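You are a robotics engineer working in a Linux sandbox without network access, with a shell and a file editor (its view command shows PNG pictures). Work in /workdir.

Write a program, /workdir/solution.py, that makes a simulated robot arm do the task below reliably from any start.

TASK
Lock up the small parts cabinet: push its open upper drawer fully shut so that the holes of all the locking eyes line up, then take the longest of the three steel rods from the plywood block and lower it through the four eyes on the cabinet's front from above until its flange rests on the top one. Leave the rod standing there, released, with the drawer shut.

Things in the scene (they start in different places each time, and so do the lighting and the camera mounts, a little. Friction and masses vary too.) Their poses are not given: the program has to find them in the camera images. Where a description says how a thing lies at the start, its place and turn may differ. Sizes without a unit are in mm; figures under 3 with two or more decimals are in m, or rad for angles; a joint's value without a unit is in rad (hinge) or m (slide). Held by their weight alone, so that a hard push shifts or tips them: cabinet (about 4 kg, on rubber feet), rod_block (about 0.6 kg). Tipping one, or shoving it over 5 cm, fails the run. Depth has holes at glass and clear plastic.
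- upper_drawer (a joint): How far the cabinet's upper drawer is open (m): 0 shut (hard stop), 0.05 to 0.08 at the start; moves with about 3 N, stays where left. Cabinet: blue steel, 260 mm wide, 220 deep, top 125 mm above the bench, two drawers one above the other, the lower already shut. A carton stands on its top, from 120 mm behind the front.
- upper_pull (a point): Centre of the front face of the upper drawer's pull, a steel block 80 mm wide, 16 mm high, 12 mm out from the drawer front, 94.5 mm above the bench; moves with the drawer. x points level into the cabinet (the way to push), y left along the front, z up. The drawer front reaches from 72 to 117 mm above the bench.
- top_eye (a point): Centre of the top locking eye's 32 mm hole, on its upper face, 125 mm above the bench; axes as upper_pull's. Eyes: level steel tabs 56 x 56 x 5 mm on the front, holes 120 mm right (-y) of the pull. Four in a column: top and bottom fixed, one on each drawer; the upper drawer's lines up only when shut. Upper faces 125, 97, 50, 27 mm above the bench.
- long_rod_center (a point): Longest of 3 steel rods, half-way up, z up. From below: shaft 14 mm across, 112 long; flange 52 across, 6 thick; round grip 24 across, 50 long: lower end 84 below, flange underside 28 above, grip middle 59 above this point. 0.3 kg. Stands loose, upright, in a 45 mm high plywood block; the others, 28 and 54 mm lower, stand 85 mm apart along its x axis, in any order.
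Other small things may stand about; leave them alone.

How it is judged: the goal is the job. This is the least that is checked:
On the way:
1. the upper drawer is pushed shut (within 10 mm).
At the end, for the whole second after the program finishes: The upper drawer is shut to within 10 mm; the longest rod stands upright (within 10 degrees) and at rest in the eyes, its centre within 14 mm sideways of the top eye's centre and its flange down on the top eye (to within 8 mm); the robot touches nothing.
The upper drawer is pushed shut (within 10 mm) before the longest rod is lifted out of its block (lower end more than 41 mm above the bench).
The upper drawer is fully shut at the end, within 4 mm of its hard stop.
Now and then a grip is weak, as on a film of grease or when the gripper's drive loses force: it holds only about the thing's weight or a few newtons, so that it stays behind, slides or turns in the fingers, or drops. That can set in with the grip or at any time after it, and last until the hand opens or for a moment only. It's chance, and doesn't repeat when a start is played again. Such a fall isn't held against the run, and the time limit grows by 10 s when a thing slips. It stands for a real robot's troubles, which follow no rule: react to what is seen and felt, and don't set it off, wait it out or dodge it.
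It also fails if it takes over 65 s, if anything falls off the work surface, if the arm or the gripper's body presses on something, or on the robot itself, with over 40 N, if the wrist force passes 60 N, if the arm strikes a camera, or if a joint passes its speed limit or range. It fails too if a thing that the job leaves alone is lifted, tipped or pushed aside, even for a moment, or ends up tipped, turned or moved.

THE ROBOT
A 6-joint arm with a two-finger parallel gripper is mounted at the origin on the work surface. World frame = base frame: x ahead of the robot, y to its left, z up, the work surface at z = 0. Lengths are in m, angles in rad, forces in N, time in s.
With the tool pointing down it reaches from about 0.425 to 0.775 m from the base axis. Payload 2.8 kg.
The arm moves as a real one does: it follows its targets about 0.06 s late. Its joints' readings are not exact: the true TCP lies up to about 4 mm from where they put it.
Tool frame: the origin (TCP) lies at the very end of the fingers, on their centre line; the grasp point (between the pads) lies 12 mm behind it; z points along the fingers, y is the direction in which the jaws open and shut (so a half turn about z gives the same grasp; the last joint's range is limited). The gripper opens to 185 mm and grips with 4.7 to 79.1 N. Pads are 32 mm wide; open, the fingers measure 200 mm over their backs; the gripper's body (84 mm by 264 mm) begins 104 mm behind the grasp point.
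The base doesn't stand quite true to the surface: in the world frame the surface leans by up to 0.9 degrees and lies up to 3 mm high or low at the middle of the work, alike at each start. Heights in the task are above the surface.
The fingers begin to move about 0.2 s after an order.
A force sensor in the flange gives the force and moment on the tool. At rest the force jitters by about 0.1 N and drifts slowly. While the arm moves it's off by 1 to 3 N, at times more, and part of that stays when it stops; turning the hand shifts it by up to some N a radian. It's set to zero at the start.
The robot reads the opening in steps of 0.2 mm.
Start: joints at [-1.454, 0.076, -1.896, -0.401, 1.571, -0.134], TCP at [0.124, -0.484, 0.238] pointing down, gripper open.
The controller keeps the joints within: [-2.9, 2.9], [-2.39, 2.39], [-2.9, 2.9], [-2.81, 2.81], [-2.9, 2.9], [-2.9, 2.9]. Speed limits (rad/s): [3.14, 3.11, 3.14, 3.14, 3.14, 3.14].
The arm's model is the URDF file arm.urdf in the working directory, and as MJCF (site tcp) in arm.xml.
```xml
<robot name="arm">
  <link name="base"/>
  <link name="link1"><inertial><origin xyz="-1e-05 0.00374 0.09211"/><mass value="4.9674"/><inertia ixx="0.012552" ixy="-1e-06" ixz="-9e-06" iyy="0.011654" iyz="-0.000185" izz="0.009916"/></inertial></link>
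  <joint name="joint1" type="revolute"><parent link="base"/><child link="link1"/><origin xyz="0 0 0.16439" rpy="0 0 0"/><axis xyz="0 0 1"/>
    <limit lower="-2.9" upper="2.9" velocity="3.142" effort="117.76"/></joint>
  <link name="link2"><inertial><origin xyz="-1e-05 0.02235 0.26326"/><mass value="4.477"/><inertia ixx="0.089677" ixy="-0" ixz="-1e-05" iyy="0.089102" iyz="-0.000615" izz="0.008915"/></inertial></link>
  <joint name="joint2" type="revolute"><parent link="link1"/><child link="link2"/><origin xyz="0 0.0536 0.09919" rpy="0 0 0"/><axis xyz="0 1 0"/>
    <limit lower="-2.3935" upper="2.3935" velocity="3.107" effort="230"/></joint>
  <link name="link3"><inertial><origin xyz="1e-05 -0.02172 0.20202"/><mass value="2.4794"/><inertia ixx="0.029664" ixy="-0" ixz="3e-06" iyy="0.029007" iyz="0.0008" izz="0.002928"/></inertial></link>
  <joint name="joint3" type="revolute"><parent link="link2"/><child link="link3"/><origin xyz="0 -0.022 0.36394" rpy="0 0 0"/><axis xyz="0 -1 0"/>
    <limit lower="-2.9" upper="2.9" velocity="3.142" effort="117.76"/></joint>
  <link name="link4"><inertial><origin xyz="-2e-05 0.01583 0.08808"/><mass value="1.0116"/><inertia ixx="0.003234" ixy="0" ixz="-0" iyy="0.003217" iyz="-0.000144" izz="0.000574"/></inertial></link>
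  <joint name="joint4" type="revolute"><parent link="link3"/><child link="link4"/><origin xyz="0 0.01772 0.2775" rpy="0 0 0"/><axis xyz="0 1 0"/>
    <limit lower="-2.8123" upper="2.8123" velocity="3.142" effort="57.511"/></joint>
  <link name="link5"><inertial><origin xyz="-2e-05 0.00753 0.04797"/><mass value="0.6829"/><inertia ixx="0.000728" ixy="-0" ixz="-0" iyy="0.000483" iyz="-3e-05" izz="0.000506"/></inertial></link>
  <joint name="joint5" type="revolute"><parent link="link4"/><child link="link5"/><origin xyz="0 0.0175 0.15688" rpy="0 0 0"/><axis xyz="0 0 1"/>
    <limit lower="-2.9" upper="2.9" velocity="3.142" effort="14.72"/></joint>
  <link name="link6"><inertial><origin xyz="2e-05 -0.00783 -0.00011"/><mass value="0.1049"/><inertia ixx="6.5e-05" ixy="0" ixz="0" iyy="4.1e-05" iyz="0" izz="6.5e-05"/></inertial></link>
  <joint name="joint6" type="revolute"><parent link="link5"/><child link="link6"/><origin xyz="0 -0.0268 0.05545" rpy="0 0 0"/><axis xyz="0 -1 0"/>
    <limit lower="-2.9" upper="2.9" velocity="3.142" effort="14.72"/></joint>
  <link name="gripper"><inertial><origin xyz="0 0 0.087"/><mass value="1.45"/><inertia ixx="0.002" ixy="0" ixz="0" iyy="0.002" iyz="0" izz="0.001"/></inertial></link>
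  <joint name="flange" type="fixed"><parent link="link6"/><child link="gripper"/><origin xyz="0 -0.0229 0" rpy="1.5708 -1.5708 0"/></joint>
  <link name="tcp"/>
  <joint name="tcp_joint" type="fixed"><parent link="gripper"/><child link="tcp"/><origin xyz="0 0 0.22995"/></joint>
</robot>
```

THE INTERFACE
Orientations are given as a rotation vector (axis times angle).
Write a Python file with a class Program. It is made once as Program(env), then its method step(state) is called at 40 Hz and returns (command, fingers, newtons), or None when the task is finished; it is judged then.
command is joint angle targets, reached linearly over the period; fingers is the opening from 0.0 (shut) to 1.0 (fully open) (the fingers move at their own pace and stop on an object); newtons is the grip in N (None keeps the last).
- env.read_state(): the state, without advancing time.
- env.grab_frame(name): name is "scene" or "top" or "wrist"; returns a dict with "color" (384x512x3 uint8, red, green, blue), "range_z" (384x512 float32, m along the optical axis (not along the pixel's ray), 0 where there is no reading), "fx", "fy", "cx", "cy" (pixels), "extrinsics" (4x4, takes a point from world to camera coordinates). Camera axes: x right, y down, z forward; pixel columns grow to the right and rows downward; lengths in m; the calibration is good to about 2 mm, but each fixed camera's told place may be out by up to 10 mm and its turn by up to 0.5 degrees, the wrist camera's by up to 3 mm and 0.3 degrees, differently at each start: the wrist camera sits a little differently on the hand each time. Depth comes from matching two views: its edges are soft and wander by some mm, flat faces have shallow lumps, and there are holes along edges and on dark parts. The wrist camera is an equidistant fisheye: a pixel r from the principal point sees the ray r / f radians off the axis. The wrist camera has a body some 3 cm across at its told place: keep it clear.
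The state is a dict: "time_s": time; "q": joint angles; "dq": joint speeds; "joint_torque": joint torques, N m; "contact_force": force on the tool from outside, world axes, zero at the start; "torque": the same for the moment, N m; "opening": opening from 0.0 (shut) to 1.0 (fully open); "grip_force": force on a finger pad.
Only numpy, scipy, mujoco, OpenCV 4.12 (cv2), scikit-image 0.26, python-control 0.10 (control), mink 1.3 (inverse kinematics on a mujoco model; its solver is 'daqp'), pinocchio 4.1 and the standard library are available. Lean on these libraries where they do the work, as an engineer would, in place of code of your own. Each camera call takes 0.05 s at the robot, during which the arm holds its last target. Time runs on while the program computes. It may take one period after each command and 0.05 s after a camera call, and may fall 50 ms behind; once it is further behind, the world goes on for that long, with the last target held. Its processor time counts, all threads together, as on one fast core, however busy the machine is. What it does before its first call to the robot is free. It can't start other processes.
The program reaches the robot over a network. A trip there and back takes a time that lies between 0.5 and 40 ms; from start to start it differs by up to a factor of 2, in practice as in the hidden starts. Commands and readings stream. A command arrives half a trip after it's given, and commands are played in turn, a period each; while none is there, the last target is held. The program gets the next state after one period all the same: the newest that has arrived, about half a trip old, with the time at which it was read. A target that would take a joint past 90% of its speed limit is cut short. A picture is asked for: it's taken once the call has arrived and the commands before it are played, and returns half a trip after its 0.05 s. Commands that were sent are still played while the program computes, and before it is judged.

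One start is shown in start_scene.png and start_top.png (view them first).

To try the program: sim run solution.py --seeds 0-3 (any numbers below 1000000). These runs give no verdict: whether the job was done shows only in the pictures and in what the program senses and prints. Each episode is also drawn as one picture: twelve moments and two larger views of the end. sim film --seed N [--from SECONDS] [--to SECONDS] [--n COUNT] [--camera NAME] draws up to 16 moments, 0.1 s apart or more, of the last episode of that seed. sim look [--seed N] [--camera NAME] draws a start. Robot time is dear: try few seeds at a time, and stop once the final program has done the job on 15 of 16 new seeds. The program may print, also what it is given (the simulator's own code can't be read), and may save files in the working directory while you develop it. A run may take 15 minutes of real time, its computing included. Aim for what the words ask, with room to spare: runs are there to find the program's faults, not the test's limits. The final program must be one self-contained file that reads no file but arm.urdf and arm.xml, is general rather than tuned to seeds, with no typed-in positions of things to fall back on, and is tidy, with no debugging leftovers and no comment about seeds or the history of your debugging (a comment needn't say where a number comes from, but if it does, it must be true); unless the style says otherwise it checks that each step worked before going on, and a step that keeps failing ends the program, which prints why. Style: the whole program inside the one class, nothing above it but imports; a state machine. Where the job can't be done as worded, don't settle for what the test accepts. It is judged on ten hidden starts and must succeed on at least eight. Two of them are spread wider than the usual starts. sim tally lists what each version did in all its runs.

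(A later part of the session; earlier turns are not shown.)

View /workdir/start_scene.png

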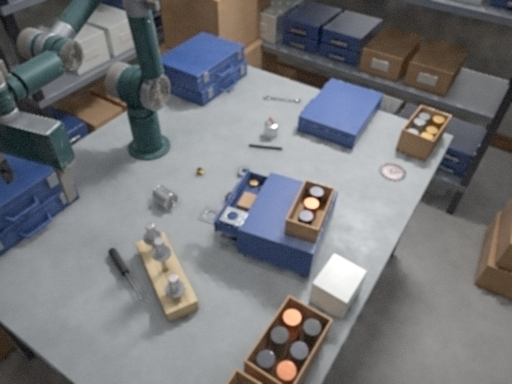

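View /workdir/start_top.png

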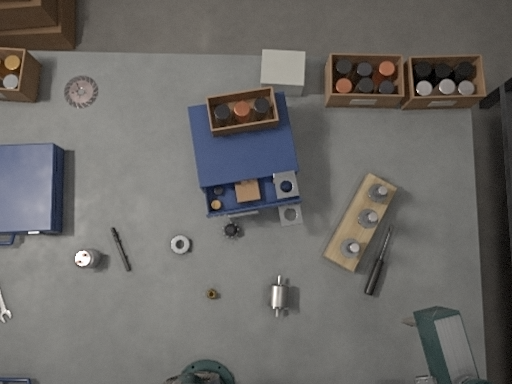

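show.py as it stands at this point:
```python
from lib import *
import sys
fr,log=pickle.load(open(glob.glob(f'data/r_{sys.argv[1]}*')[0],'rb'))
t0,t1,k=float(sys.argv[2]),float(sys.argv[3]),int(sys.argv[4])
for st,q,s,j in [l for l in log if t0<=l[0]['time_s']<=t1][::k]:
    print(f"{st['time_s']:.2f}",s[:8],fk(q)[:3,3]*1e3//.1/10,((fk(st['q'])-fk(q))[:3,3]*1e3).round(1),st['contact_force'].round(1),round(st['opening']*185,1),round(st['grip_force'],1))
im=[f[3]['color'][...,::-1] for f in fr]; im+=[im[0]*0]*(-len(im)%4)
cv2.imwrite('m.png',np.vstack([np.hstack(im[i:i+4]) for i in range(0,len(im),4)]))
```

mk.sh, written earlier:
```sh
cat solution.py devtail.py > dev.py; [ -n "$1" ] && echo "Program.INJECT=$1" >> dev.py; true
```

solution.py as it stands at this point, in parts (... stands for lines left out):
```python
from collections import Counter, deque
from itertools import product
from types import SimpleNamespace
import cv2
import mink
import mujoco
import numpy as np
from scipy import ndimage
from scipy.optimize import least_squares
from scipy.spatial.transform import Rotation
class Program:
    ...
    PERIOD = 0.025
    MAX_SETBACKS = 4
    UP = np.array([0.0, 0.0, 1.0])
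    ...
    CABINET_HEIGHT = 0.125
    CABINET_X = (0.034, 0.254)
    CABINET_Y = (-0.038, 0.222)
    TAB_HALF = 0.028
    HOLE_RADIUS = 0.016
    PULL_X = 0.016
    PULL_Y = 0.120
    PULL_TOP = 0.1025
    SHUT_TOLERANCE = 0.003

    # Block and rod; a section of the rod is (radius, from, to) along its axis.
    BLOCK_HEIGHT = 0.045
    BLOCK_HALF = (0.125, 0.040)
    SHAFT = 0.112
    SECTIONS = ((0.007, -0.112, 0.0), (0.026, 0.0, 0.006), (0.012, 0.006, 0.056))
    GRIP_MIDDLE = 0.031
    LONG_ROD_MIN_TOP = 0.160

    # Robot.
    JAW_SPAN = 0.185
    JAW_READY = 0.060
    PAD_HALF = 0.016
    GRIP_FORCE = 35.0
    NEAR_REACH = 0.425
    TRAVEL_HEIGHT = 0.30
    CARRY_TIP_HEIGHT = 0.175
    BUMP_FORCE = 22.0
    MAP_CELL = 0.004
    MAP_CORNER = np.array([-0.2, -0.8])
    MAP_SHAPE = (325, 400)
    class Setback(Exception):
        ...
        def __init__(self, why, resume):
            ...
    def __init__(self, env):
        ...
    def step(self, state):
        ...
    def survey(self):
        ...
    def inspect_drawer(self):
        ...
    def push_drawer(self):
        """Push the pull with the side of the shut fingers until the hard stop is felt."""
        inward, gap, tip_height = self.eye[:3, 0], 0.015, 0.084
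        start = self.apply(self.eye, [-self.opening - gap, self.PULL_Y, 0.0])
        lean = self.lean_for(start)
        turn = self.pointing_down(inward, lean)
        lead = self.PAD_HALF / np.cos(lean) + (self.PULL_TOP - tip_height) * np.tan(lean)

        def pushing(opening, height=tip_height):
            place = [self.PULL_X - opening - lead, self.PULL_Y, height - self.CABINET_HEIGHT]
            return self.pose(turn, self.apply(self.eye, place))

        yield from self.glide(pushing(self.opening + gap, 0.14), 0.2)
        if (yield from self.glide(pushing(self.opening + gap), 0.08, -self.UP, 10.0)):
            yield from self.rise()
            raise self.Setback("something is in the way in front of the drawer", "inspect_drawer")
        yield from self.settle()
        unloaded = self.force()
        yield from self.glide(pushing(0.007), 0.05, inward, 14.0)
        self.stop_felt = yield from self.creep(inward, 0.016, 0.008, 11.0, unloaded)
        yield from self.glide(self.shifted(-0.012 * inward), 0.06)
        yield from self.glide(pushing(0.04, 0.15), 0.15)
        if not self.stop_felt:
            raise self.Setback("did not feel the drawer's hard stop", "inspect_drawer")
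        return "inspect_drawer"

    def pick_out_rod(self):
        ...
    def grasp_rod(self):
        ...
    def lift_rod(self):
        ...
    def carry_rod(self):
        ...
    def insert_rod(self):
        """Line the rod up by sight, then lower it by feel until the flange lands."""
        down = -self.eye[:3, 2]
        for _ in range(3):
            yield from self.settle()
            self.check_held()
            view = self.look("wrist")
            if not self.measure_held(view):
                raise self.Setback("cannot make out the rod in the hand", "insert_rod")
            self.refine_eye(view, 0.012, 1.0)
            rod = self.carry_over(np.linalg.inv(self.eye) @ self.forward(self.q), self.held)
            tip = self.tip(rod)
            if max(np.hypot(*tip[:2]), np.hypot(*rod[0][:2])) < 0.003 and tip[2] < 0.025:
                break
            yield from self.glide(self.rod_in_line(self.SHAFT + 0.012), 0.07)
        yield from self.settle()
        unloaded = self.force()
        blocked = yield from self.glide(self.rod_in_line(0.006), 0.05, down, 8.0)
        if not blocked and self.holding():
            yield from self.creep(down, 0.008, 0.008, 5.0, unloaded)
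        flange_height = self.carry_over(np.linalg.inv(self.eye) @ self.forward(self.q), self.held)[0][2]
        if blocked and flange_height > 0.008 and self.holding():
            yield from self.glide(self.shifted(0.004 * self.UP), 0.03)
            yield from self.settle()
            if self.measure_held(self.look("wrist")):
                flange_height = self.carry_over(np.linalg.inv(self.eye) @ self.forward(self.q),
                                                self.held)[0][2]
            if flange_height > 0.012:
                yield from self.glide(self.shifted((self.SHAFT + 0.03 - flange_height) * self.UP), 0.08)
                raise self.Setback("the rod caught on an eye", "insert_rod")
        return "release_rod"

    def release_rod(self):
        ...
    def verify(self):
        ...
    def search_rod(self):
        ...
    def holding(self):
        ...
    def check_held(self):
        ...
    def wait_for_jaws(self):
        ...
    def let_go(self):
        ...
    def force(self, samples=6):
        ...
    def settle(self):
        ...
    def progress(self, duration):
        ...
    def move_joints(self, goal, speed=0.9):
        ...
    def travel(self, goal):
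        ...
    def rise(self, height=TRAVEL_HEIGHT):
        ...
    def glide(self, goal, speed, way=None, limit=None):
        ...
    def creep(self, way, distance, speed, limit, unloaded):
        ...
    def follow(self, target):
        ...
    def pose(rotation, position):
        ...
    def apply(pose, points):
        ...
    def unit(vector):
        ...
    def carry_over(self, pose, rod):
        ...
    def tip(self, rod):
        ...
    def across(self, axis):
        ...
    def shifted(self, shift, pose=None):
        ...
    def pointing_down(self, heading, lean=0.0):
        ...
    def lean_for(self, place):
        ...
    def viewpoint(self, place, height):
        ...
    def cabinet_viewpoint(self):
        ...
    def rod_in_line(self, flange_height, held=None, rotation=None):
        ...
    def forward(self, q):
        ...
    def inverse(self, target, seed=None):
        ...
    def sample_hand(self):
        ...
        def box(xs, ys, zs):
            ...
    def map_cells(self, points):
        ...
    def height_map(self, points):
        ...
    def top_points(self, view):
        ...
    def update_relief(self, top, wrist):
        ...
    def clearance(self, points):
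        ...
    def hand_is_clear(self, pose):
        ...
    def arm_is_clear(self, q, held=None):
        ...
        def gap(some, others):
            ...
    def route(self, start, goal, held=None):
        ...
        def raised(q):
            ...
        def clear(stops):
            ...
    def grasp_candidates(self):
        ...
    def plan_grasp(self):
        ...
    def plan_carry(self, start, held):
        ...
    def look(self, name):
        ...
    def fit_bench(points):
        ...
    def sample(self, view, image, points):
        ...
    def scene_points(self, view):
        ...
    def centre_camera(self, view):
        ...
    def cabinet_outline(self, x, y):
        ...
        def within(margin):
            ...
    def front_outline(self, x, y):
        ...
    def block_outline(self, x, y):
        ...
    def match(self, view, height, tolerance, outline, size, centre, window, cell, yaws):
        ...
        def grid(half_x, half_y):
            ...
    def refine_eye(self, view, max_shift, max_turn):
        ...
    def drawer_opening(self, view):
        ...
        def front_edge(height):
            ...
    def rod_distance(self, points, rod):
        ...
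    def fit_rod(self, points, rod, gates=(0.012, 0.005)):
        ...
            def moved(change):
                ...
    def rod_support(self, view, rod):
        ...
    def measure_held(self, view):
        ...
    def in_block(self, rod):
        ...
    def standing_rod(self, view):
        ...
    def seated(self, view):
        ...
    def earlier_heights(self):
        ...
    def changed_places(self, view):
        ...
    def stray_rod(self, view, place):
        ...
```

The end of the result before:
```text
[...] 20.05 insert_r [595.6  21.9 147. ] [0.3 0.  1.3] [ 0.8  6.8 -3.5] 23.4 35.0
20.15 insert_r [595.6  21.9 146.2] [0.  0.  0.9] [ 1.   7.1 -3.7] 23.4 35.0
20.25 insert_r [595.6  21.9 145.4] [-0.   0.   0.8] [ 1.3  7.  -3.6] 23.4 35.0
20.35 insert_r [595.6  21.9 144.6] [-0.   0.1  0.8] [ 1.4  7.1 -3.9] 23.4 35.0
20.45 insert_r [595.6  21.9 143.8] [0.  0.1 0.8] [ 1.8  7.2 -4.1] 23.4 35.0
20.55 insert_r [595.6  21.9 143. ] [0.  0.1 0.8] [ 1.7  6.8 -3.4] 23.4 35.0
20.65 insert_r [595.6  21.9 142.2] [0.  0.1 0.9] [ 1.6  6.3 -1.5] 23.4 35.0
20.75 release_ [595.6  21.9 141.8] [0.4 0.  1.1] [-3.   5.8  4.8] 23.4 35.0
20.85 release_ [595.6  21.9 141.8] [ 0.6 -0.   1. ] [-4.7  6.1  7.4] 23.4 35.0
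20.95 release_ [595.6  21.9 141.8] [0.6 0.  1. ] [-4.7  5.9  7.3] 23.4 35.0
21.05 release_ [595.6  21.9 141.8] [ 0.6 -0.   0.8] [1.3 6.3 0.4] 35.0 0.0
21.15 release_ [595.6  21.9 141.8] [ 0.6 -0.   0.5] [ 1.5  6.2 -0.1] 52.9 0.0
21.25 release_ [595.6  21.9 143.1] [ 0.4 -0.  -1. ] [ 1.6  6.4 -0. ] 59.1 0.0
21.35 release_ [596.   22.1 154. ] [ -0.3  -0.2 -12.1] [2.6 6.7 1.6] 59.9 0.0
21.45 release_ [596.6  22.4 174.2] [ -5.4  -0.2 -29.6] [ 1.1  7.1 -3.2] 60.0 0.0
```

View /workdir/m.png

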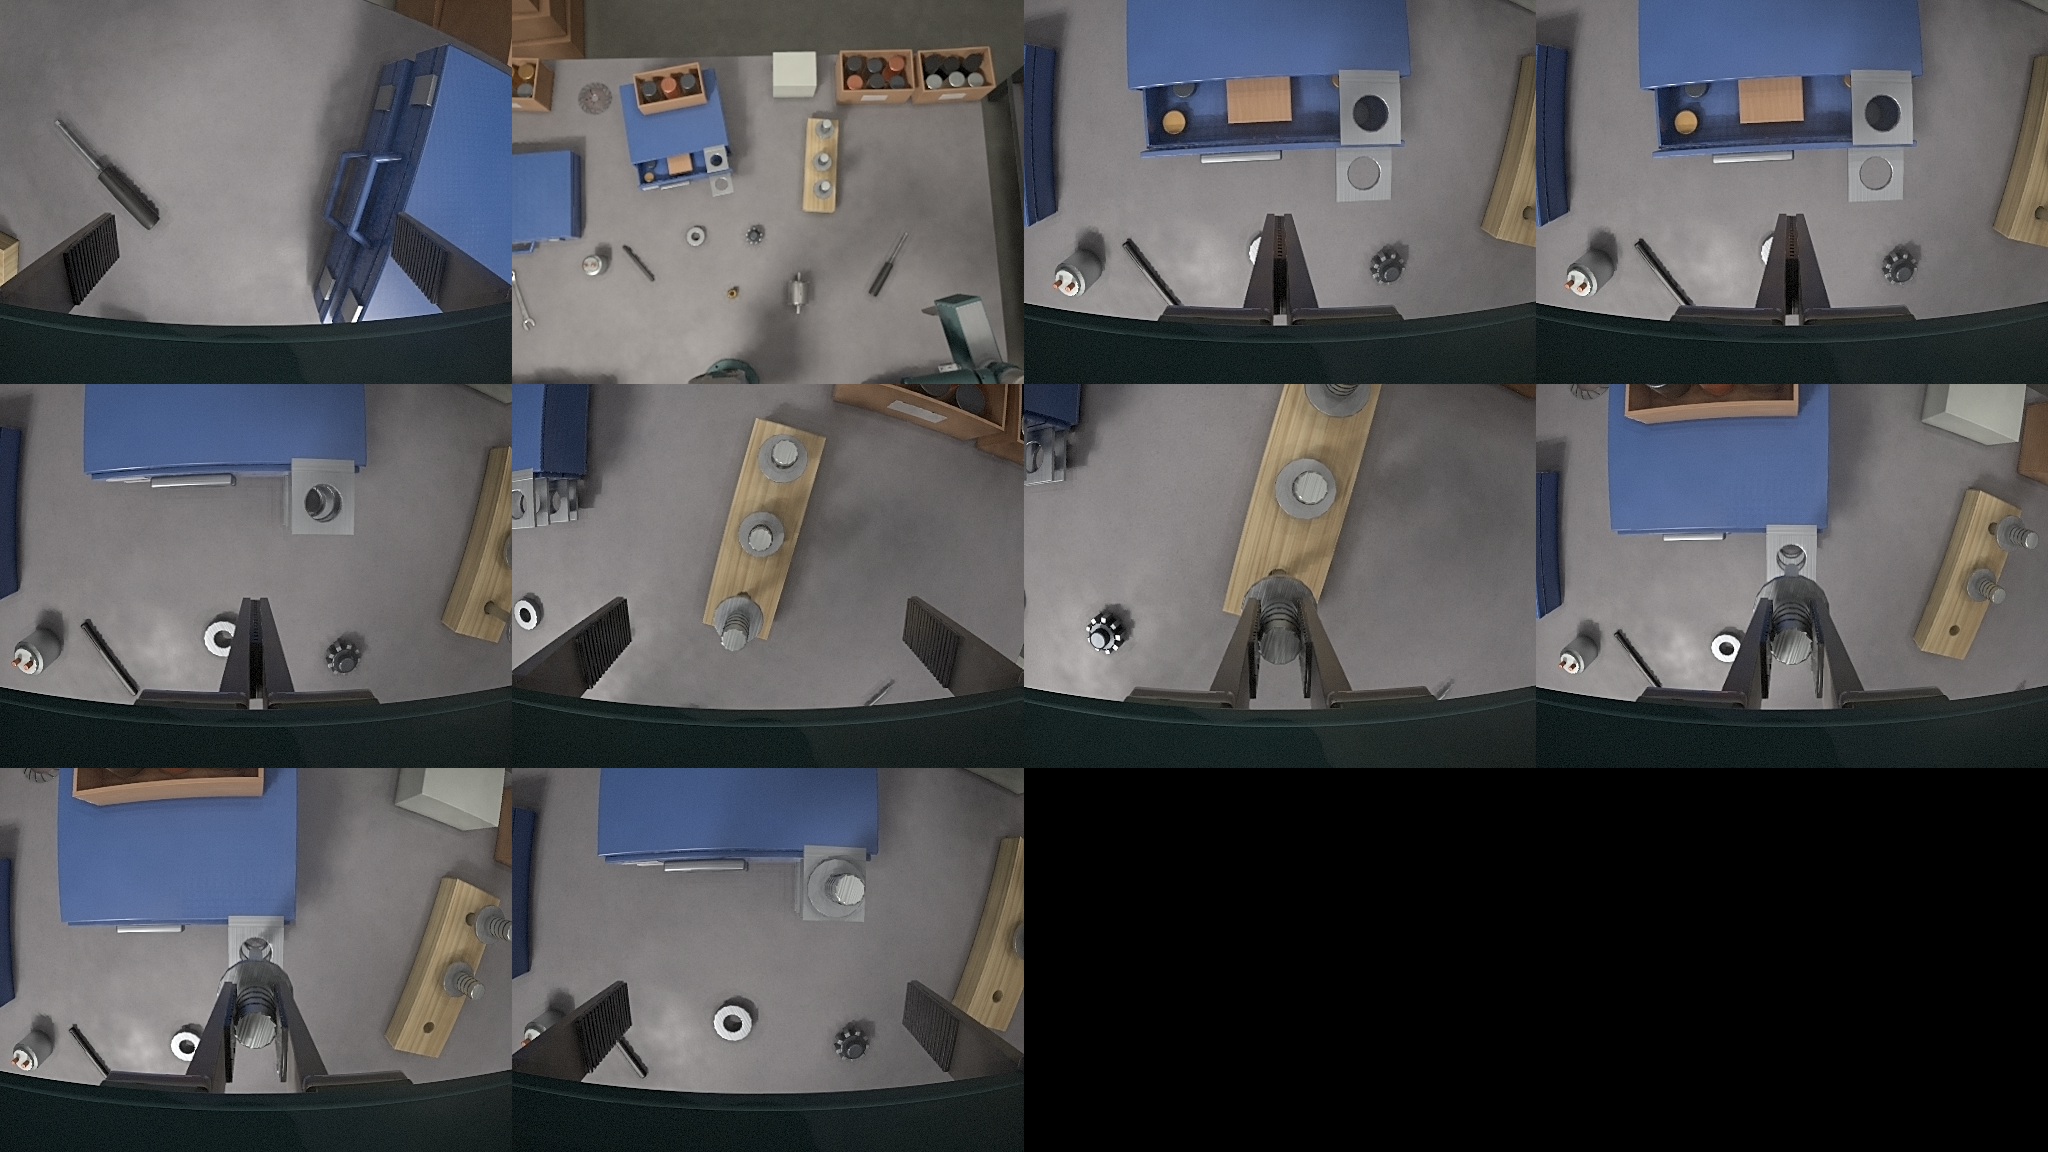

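```bash
cd /workdir; python - <<'E'
s=open('solution.py').read()
s=s.replace("GRIP_FORCE = 35.0","GRIP_FORCE = 26.0")
s=s.replace("self.creep(inward, 0.016, 0.008, 11.0, unloaded)","self.creep(inward, 0.015, 0.006, 10.0, unloaded)")
s=s.replace("pushing(0.007), 0.05, inward","pushing(0.006), 0.04, inward")
s=s.replace("self.rod_in_line(0.006), 0.05, down","self.rod_in_line(0.005), 0.04, down")
s=s.replace("self.creep(down, 0.008, 0.008, 5.0","self.creep(down, 0.008, 0.006, 4.0")
s=s.replace("SHUT_TOLERANCE = 0.003","SHUT_TOLERANCE = 0.002")
open('solution.py','w').write(s)
E
sh mk.sh "('carry_rod',0.75,'open',0.4)"; sim run dev.py --seeds 2-4
```

```text
seed 2: ran (34.6 s, 0.95 s of it while the program computed)
  peaks (forces smoothed over 0.04 s; joint_speed as a share of its limit): {'wrist_N': 17.89, 'joint_speed': 0.54}
  printed:
    tag 1799214252.45
    0.0 survey
      match 0.69 [0.53   0.012  0.1368] -8.0
      match 0.67 [ 0.512  -0.24    0.0585] 10.0
    0.8 inspect_drawer
      match 0.92 [0.515  0.0132 0.1234] -10.0
      opening 0.0672203552533547 shift -0.0001
    2.6 push_drawer
    8.4 inspect_drawer
      match 0.92 [0.5162 0.0132 0.1233] -9.0
      opening -0.0015148114056304646 shift -0.0001
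    9.3 pick_out_rod
      rod [ 0.5099 -0.2364  0.1173] [0.0231 0.0097 0.9997] 0.72
    10.7 grasp_rod
    13.5 lift_rod
      held True [-0.0001  0.0001  0.0137] [-0.0253 -0.0117 -0.9996] sup 0.75
    15.3 carry_rod
      INJECT open
    carry_rod: the rod has dropped out of the fingers; going to search_rod
    16.8 search_rod
      seated [ 0.0034 -0.0018 -0.0002] [-0.0015  0.0087  1.    ] -0.57
      rod [ 0.5161 -0.0238  0.1227] [-0.0039 -0.0553  0.9985] 0.73
    20.4 grasp_rod
    23.4 lift_rod
      held True [-0.002  -0.0003  0.0129] [ 0.0053 -0.0002 -1.    ] sup 0.75
    25.2 carry_rod
    25.8 insert_rod
      held True [-0.0019 -0.      0.013 ] [-0.0017 -0.0154 -0.9999] sup 0.74
      match 0.76 [0.5175 0.012  0.1233] -8.0
      held True [-0.0019 -0.0003  0.013 ] [-0.0024  0.0015 -1.    ] sup 0.75
      match 0.72 [0.5175 0.0132 0.1234] -8.0
    31.0 release_rod
    32.0 verify
      match 0.74 [0.5162 0.0132 0.1233] -9.0
      seated [ 0.0017 -0.0004  0.    ] [-0.0003 -0.0049  1.    ] 0.94
      opening -0.000947510424629025 shift -0.0001
    The drawer is shut and the rod stands in the eyes.
seed 3: ran (37.4 s, 0.84 s of it while the program computed)
  peaks (forces smoothed over 0.04 s; joint_speed as a share of its limit): {'wrist_N': 19.48, 'joint_speed': 0.55}
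  printed:
    tag 1799214252.36
    0.0 survey
      match 0.73 [0.476  0.012  0.1315] 0.0
      match 0.69 [ 0.446 -0.24   0.055] 14.0
    0.8 inspect_drawer
      match 0.92 [0.4772 0.0158 0.1242] 2.0
      opening 0.05183374257404601 shift 0.0004
    2.6 push_drawer
    7.8 inspect_drawer
      match 0.91 [0.476  0.017  0.1242] 2.0
      opening -0.002492200699190636 shift 0.0004
    8.6 pick_out_rod
      rod [ 0.5299 -0.2097  0.1178] [-0.003  -0.0078  1.    ] 0.81
    10.0 grasp_rod
    12.8 lift_rod
      held True [ 0.0005 -0.0012  0.0134] [-0.0418  0.0306 -0.9987] sup 0.74
    14.6 carry_rod
      INJECT open
    carry_rod: the rod has dropped out of the fingers; going to search_rod
    16.0 search_rod
      seated [ 0. -0.  0.] [0. 0. 1.] 0.0
      rod [0.1376 0.3357 0.0219] [0.5293 0.8336 0.1581] 0.72
    20.7 grasp_rod
    23.8 lift_rod
      held True [-0.0223  0.0002  0.0138] [ 0.5665 -0.0062 -0.8241] sup 0.72
    25.7 carry_rod
    27.8 insert_rod
      held True [-0.0226 -0.0001  0.0137] [ 0.5757 -0.0086 -0.8176] sup 0.73
      match 0.07 [0.4885 0.0045 0.1246] 1.0
      held True [-0.0226 -0.0004  0.0138] [ 0.5729 -0.0116 -0.8195] sup 0.73
      match 0.1 [0.4885 0.0045 0.1248] 1.0
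    32.9 release_rod
    33.9 verify
      match 0.74 [0.4785 0.0158 0.1242] 3.0
      seated [ 0.0017  0.0029 -0.0002] [-0.0025 -0.017   0.9999] 0.74
      opening -0.0020999265511898596 shift 0.0004
    The drawer is shut and the rod stands in the eyes.
seed 4: ran (33.47 s, 1.83 s of it while the program computed)
  peaks (forces smoothed over 0.04 s; joint_speed as a share of its limit): {'wrist_N': 18.06, 'joint_speed': 0.54}
  printed:
    tag 1799214252.37
    0.0 survey
      match 0.69 [0.518 0.048 0.122] -12.0
      match 0.66 [ 0.44   -0.234   0.0437] 18.0
    0.8 inspect_drawer
      match 0.92 [0.523  0.038  0.1197] -10.0
      opening 0.06700561353100838 shift 0.0002
    2.7 push_drawer
    8.2 inspect_drawer
      match 0.91 [0.5242 0.038  0.1197] -9.0
      opening -0.0015235174402066093 shift 0.0002
    9.0 pick_out_rod
      rod [ 0.4424 -0.2396  0.1139] [0.0161 0.0018 0.9999] 0.78
    10.5 grasp_rod
    13.2 lift_rod
      held True [0.002  0.0001 0.0129] [-0.0175 -0.0111 -0.9998] sup 0.76
    15.1 carry_rod
      INJECT open
    carry_rod: the rod has dropped out of the fingers; going to search_rod
    16.6 search_rod
      seated [ 0.0015  0.0014 -0.0003] [-0.0042 -0.0035  1.    ] -0.65
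      rod [ 0.3865 -0.1075  0.021 ] [-0.0926  0.9651 -0.2451] 0.65
    grasp_rod: no clear way to grasp the rod where it is; going to search_rod
      seated [ 0.0017  0.0017 -0.0002] [-0.0031 -0.0036  1.    ] -0.69
      rod [ 0.3864 -0.1076  0.021 ] [-0.099   0.9639 -0.247 ] 0.67
    grasp_rod: no clear way to grasp the rod where it is; going to search_rod
      seated [ 0.0017  0.0019 -0.0002] [-0.0035 -0.0078  1.    ] -0.67
      rod [ 0.3862 -0.1071  0.021 ] [-0.1004  0.9645 -0.2443] 0.66
    grasp_rod: no clear way to grasp the rod where it is; going to search_rod
      seated [ 0.0015  0.0017 -0.0003] [-0.0145 -0.0097  0.9998] -0.64
      rod [ 0.3861 -0.1074  0.0211] [-0.101   0.9642 -0.2451] 0.65
    Giving up in grasp_rod: no clear way to grasp the rod where it is
    31.6 grasp_rod
seed 2 drawn, picture: /workdir/pics/film_10_2.png
seed 3 drawn, picture: /workdir/pics/film_10_3.png
seed 4 drawn, picture: /workdir/pics/film_10_4.png
3 run
```

View /workdir/pics/film_10_2.png

View /workdir/pics/film_10_3.png

View /workdir/pics/film_10_4.png

```bash
cd /workdir; python show.py 1799214252.36 15.2 16 2
```

View /workdir/m.png

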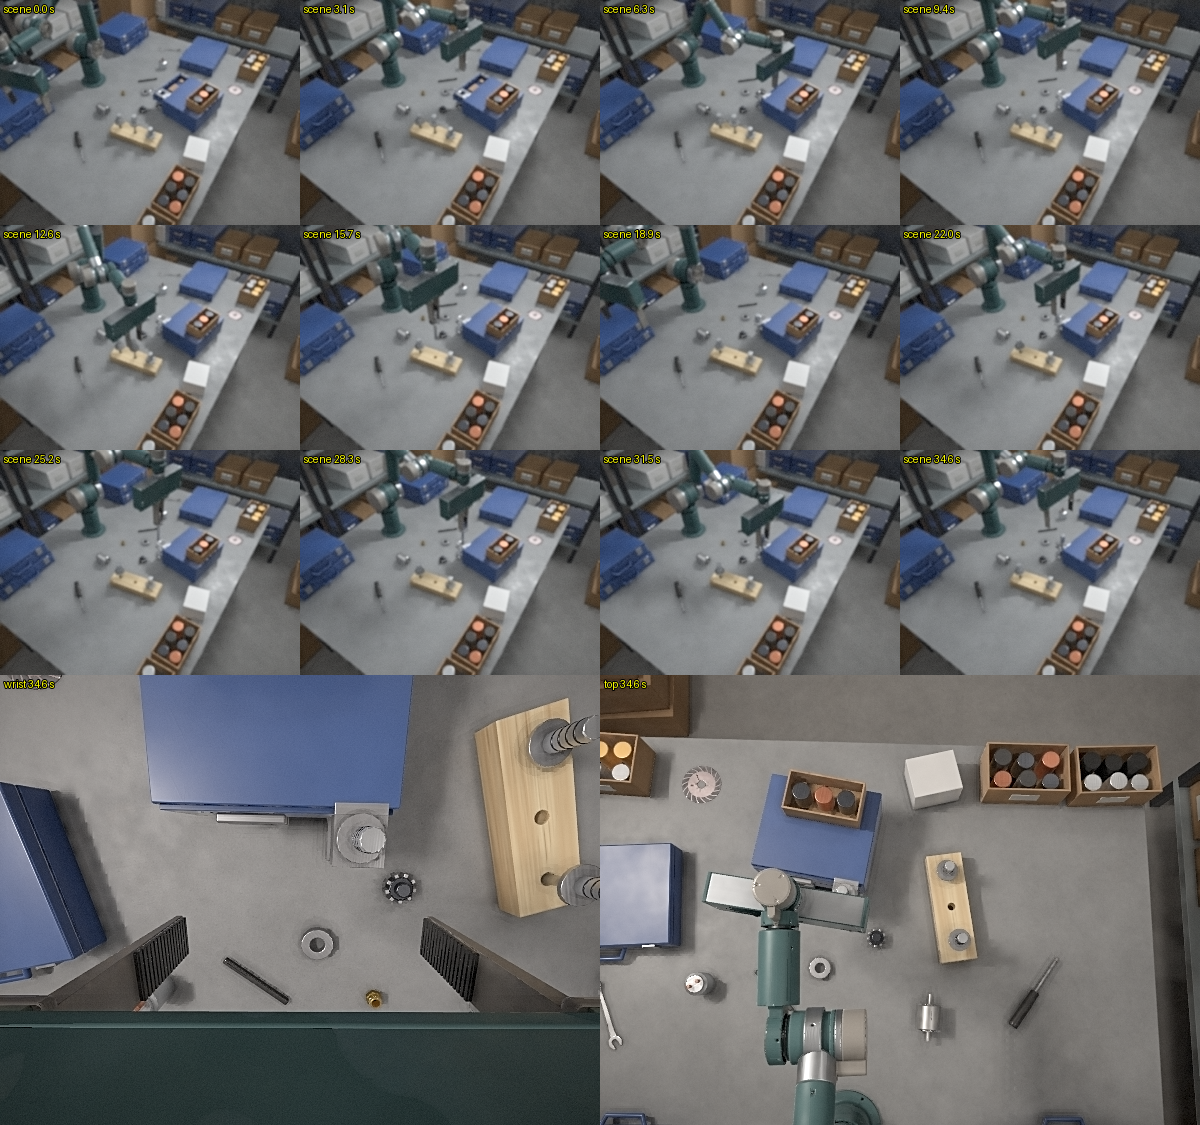

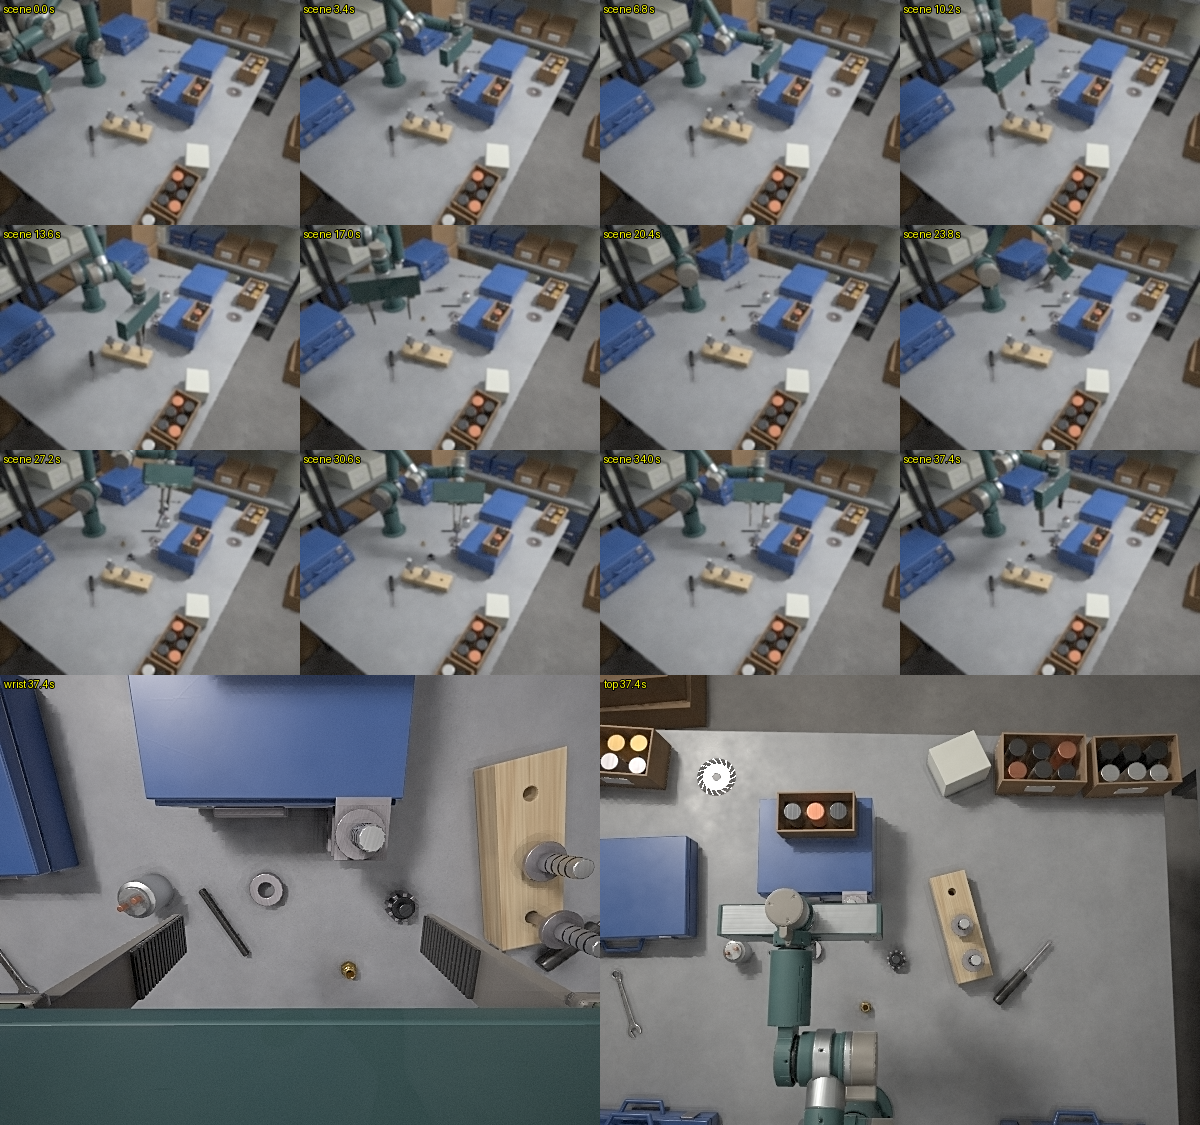

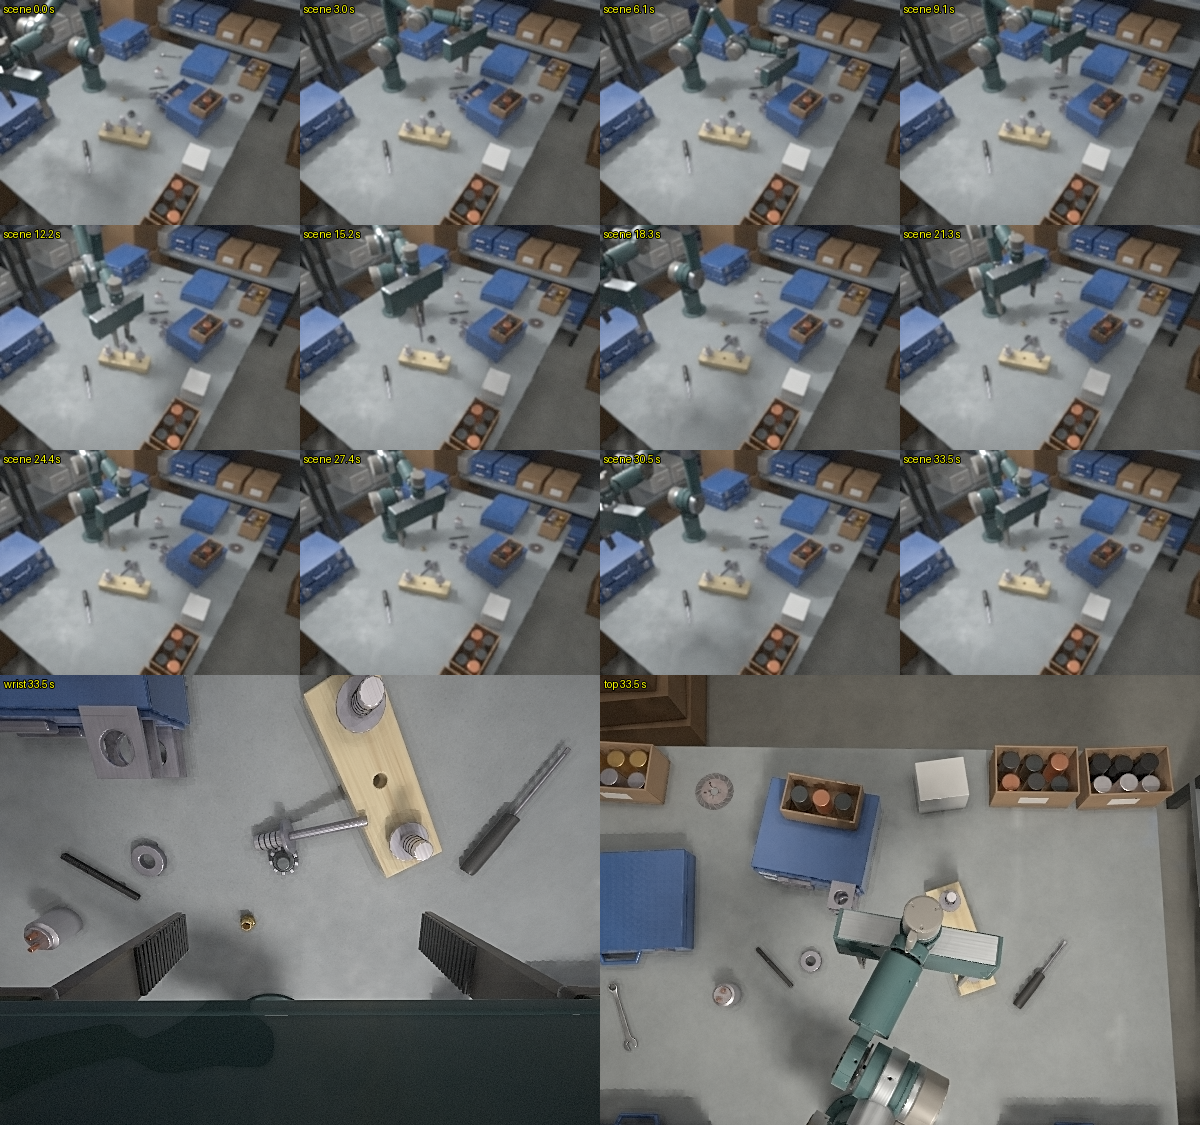

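```text
15.21 carry_ro [ 519.6 -104.6  301.5] [  6.2 -35.5   0.6] [-2.9 -1.  -4. ] 23.4 26.0
15.26 carry_ro [516.2 -89.1 301.6] [  7.5 -36.    0.9] [-2.4 -0.4 -4.9] 23.4 26.0
15.31 carry_ro [512.4 -73.9 301.6] [  8.7 -35.7   1.1] [-2.7 -0.7 -4.2] 23.4 26.0
15.36 carry_ro [508.1 -59.3 301.5] [  9.7 -34.6   1.3] [-1.1 -0.1 -4. ] 23.4 26.0
15.41 carry_ro [503.7 -45.5 301.3] [ 10.4 -32.8   1.6] [-0.9  0.9 -4.7] 23.4 26.0
15.46 carry_ro [499.2 -32.9 301.1] [ 10.8 -30.5   1.7] [-1.7 -0.  -4.6] 23.4 26.0
15.51 carry_ro [494.8 -21.5 300.8] [ 10.8 -27.6   1.9] [-0.5  0.4 -4.5] 23.4 26.0
15.56 carry_ro [490.7 -11.6 300.6] [ 10.4 -24.4   2. ] [-1.1 -0.2 -4.4] 23.4 26.0
15.61 carry_ro [487.   -3.2 300.3] [  9.8 -20.9   2.3] [-1.7  0.8 -0.8] 26.6 0.0
15.66 carry_ro [483.8   3.7 300.1] [  9.  -17.3   2.9] [-0.4  0.6  0.2] 32.8 0.0
15.71 carry_ro [481.3   9.  299.9] [  7.8 -13.7   3.1] [-0.8  0.4 -0.5] 35.5 0.0
15.76 carry_ro [479.3  12.8 299.7] [  6.5 -10.1   3.4] [-1.8  0.7 -1.4] 36.4 0.0
15.81 carry_ro [478.1  15.3 299.6] [ 4.8 -6.9  3. ] [-2.1  0.4 -0.3] 36.9 0.0
15.86 carry_ro [477.4  16.7 299.6] [ 3.1 -4.1  2.2] [-2.8  0.5 -1.4] 36.9 0.0
15.91 carry_ro [477.1  17.3 299.5] [ 1.7 -1.9  1.5] [-2.   0.3 -0.9] 37.1 0.0
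15.96 carry_ro [477.   17.4 299.5] [ 0.7 -0.5  1. ] [-1.8 -0.1 -0.2] 37.1 0.0
```

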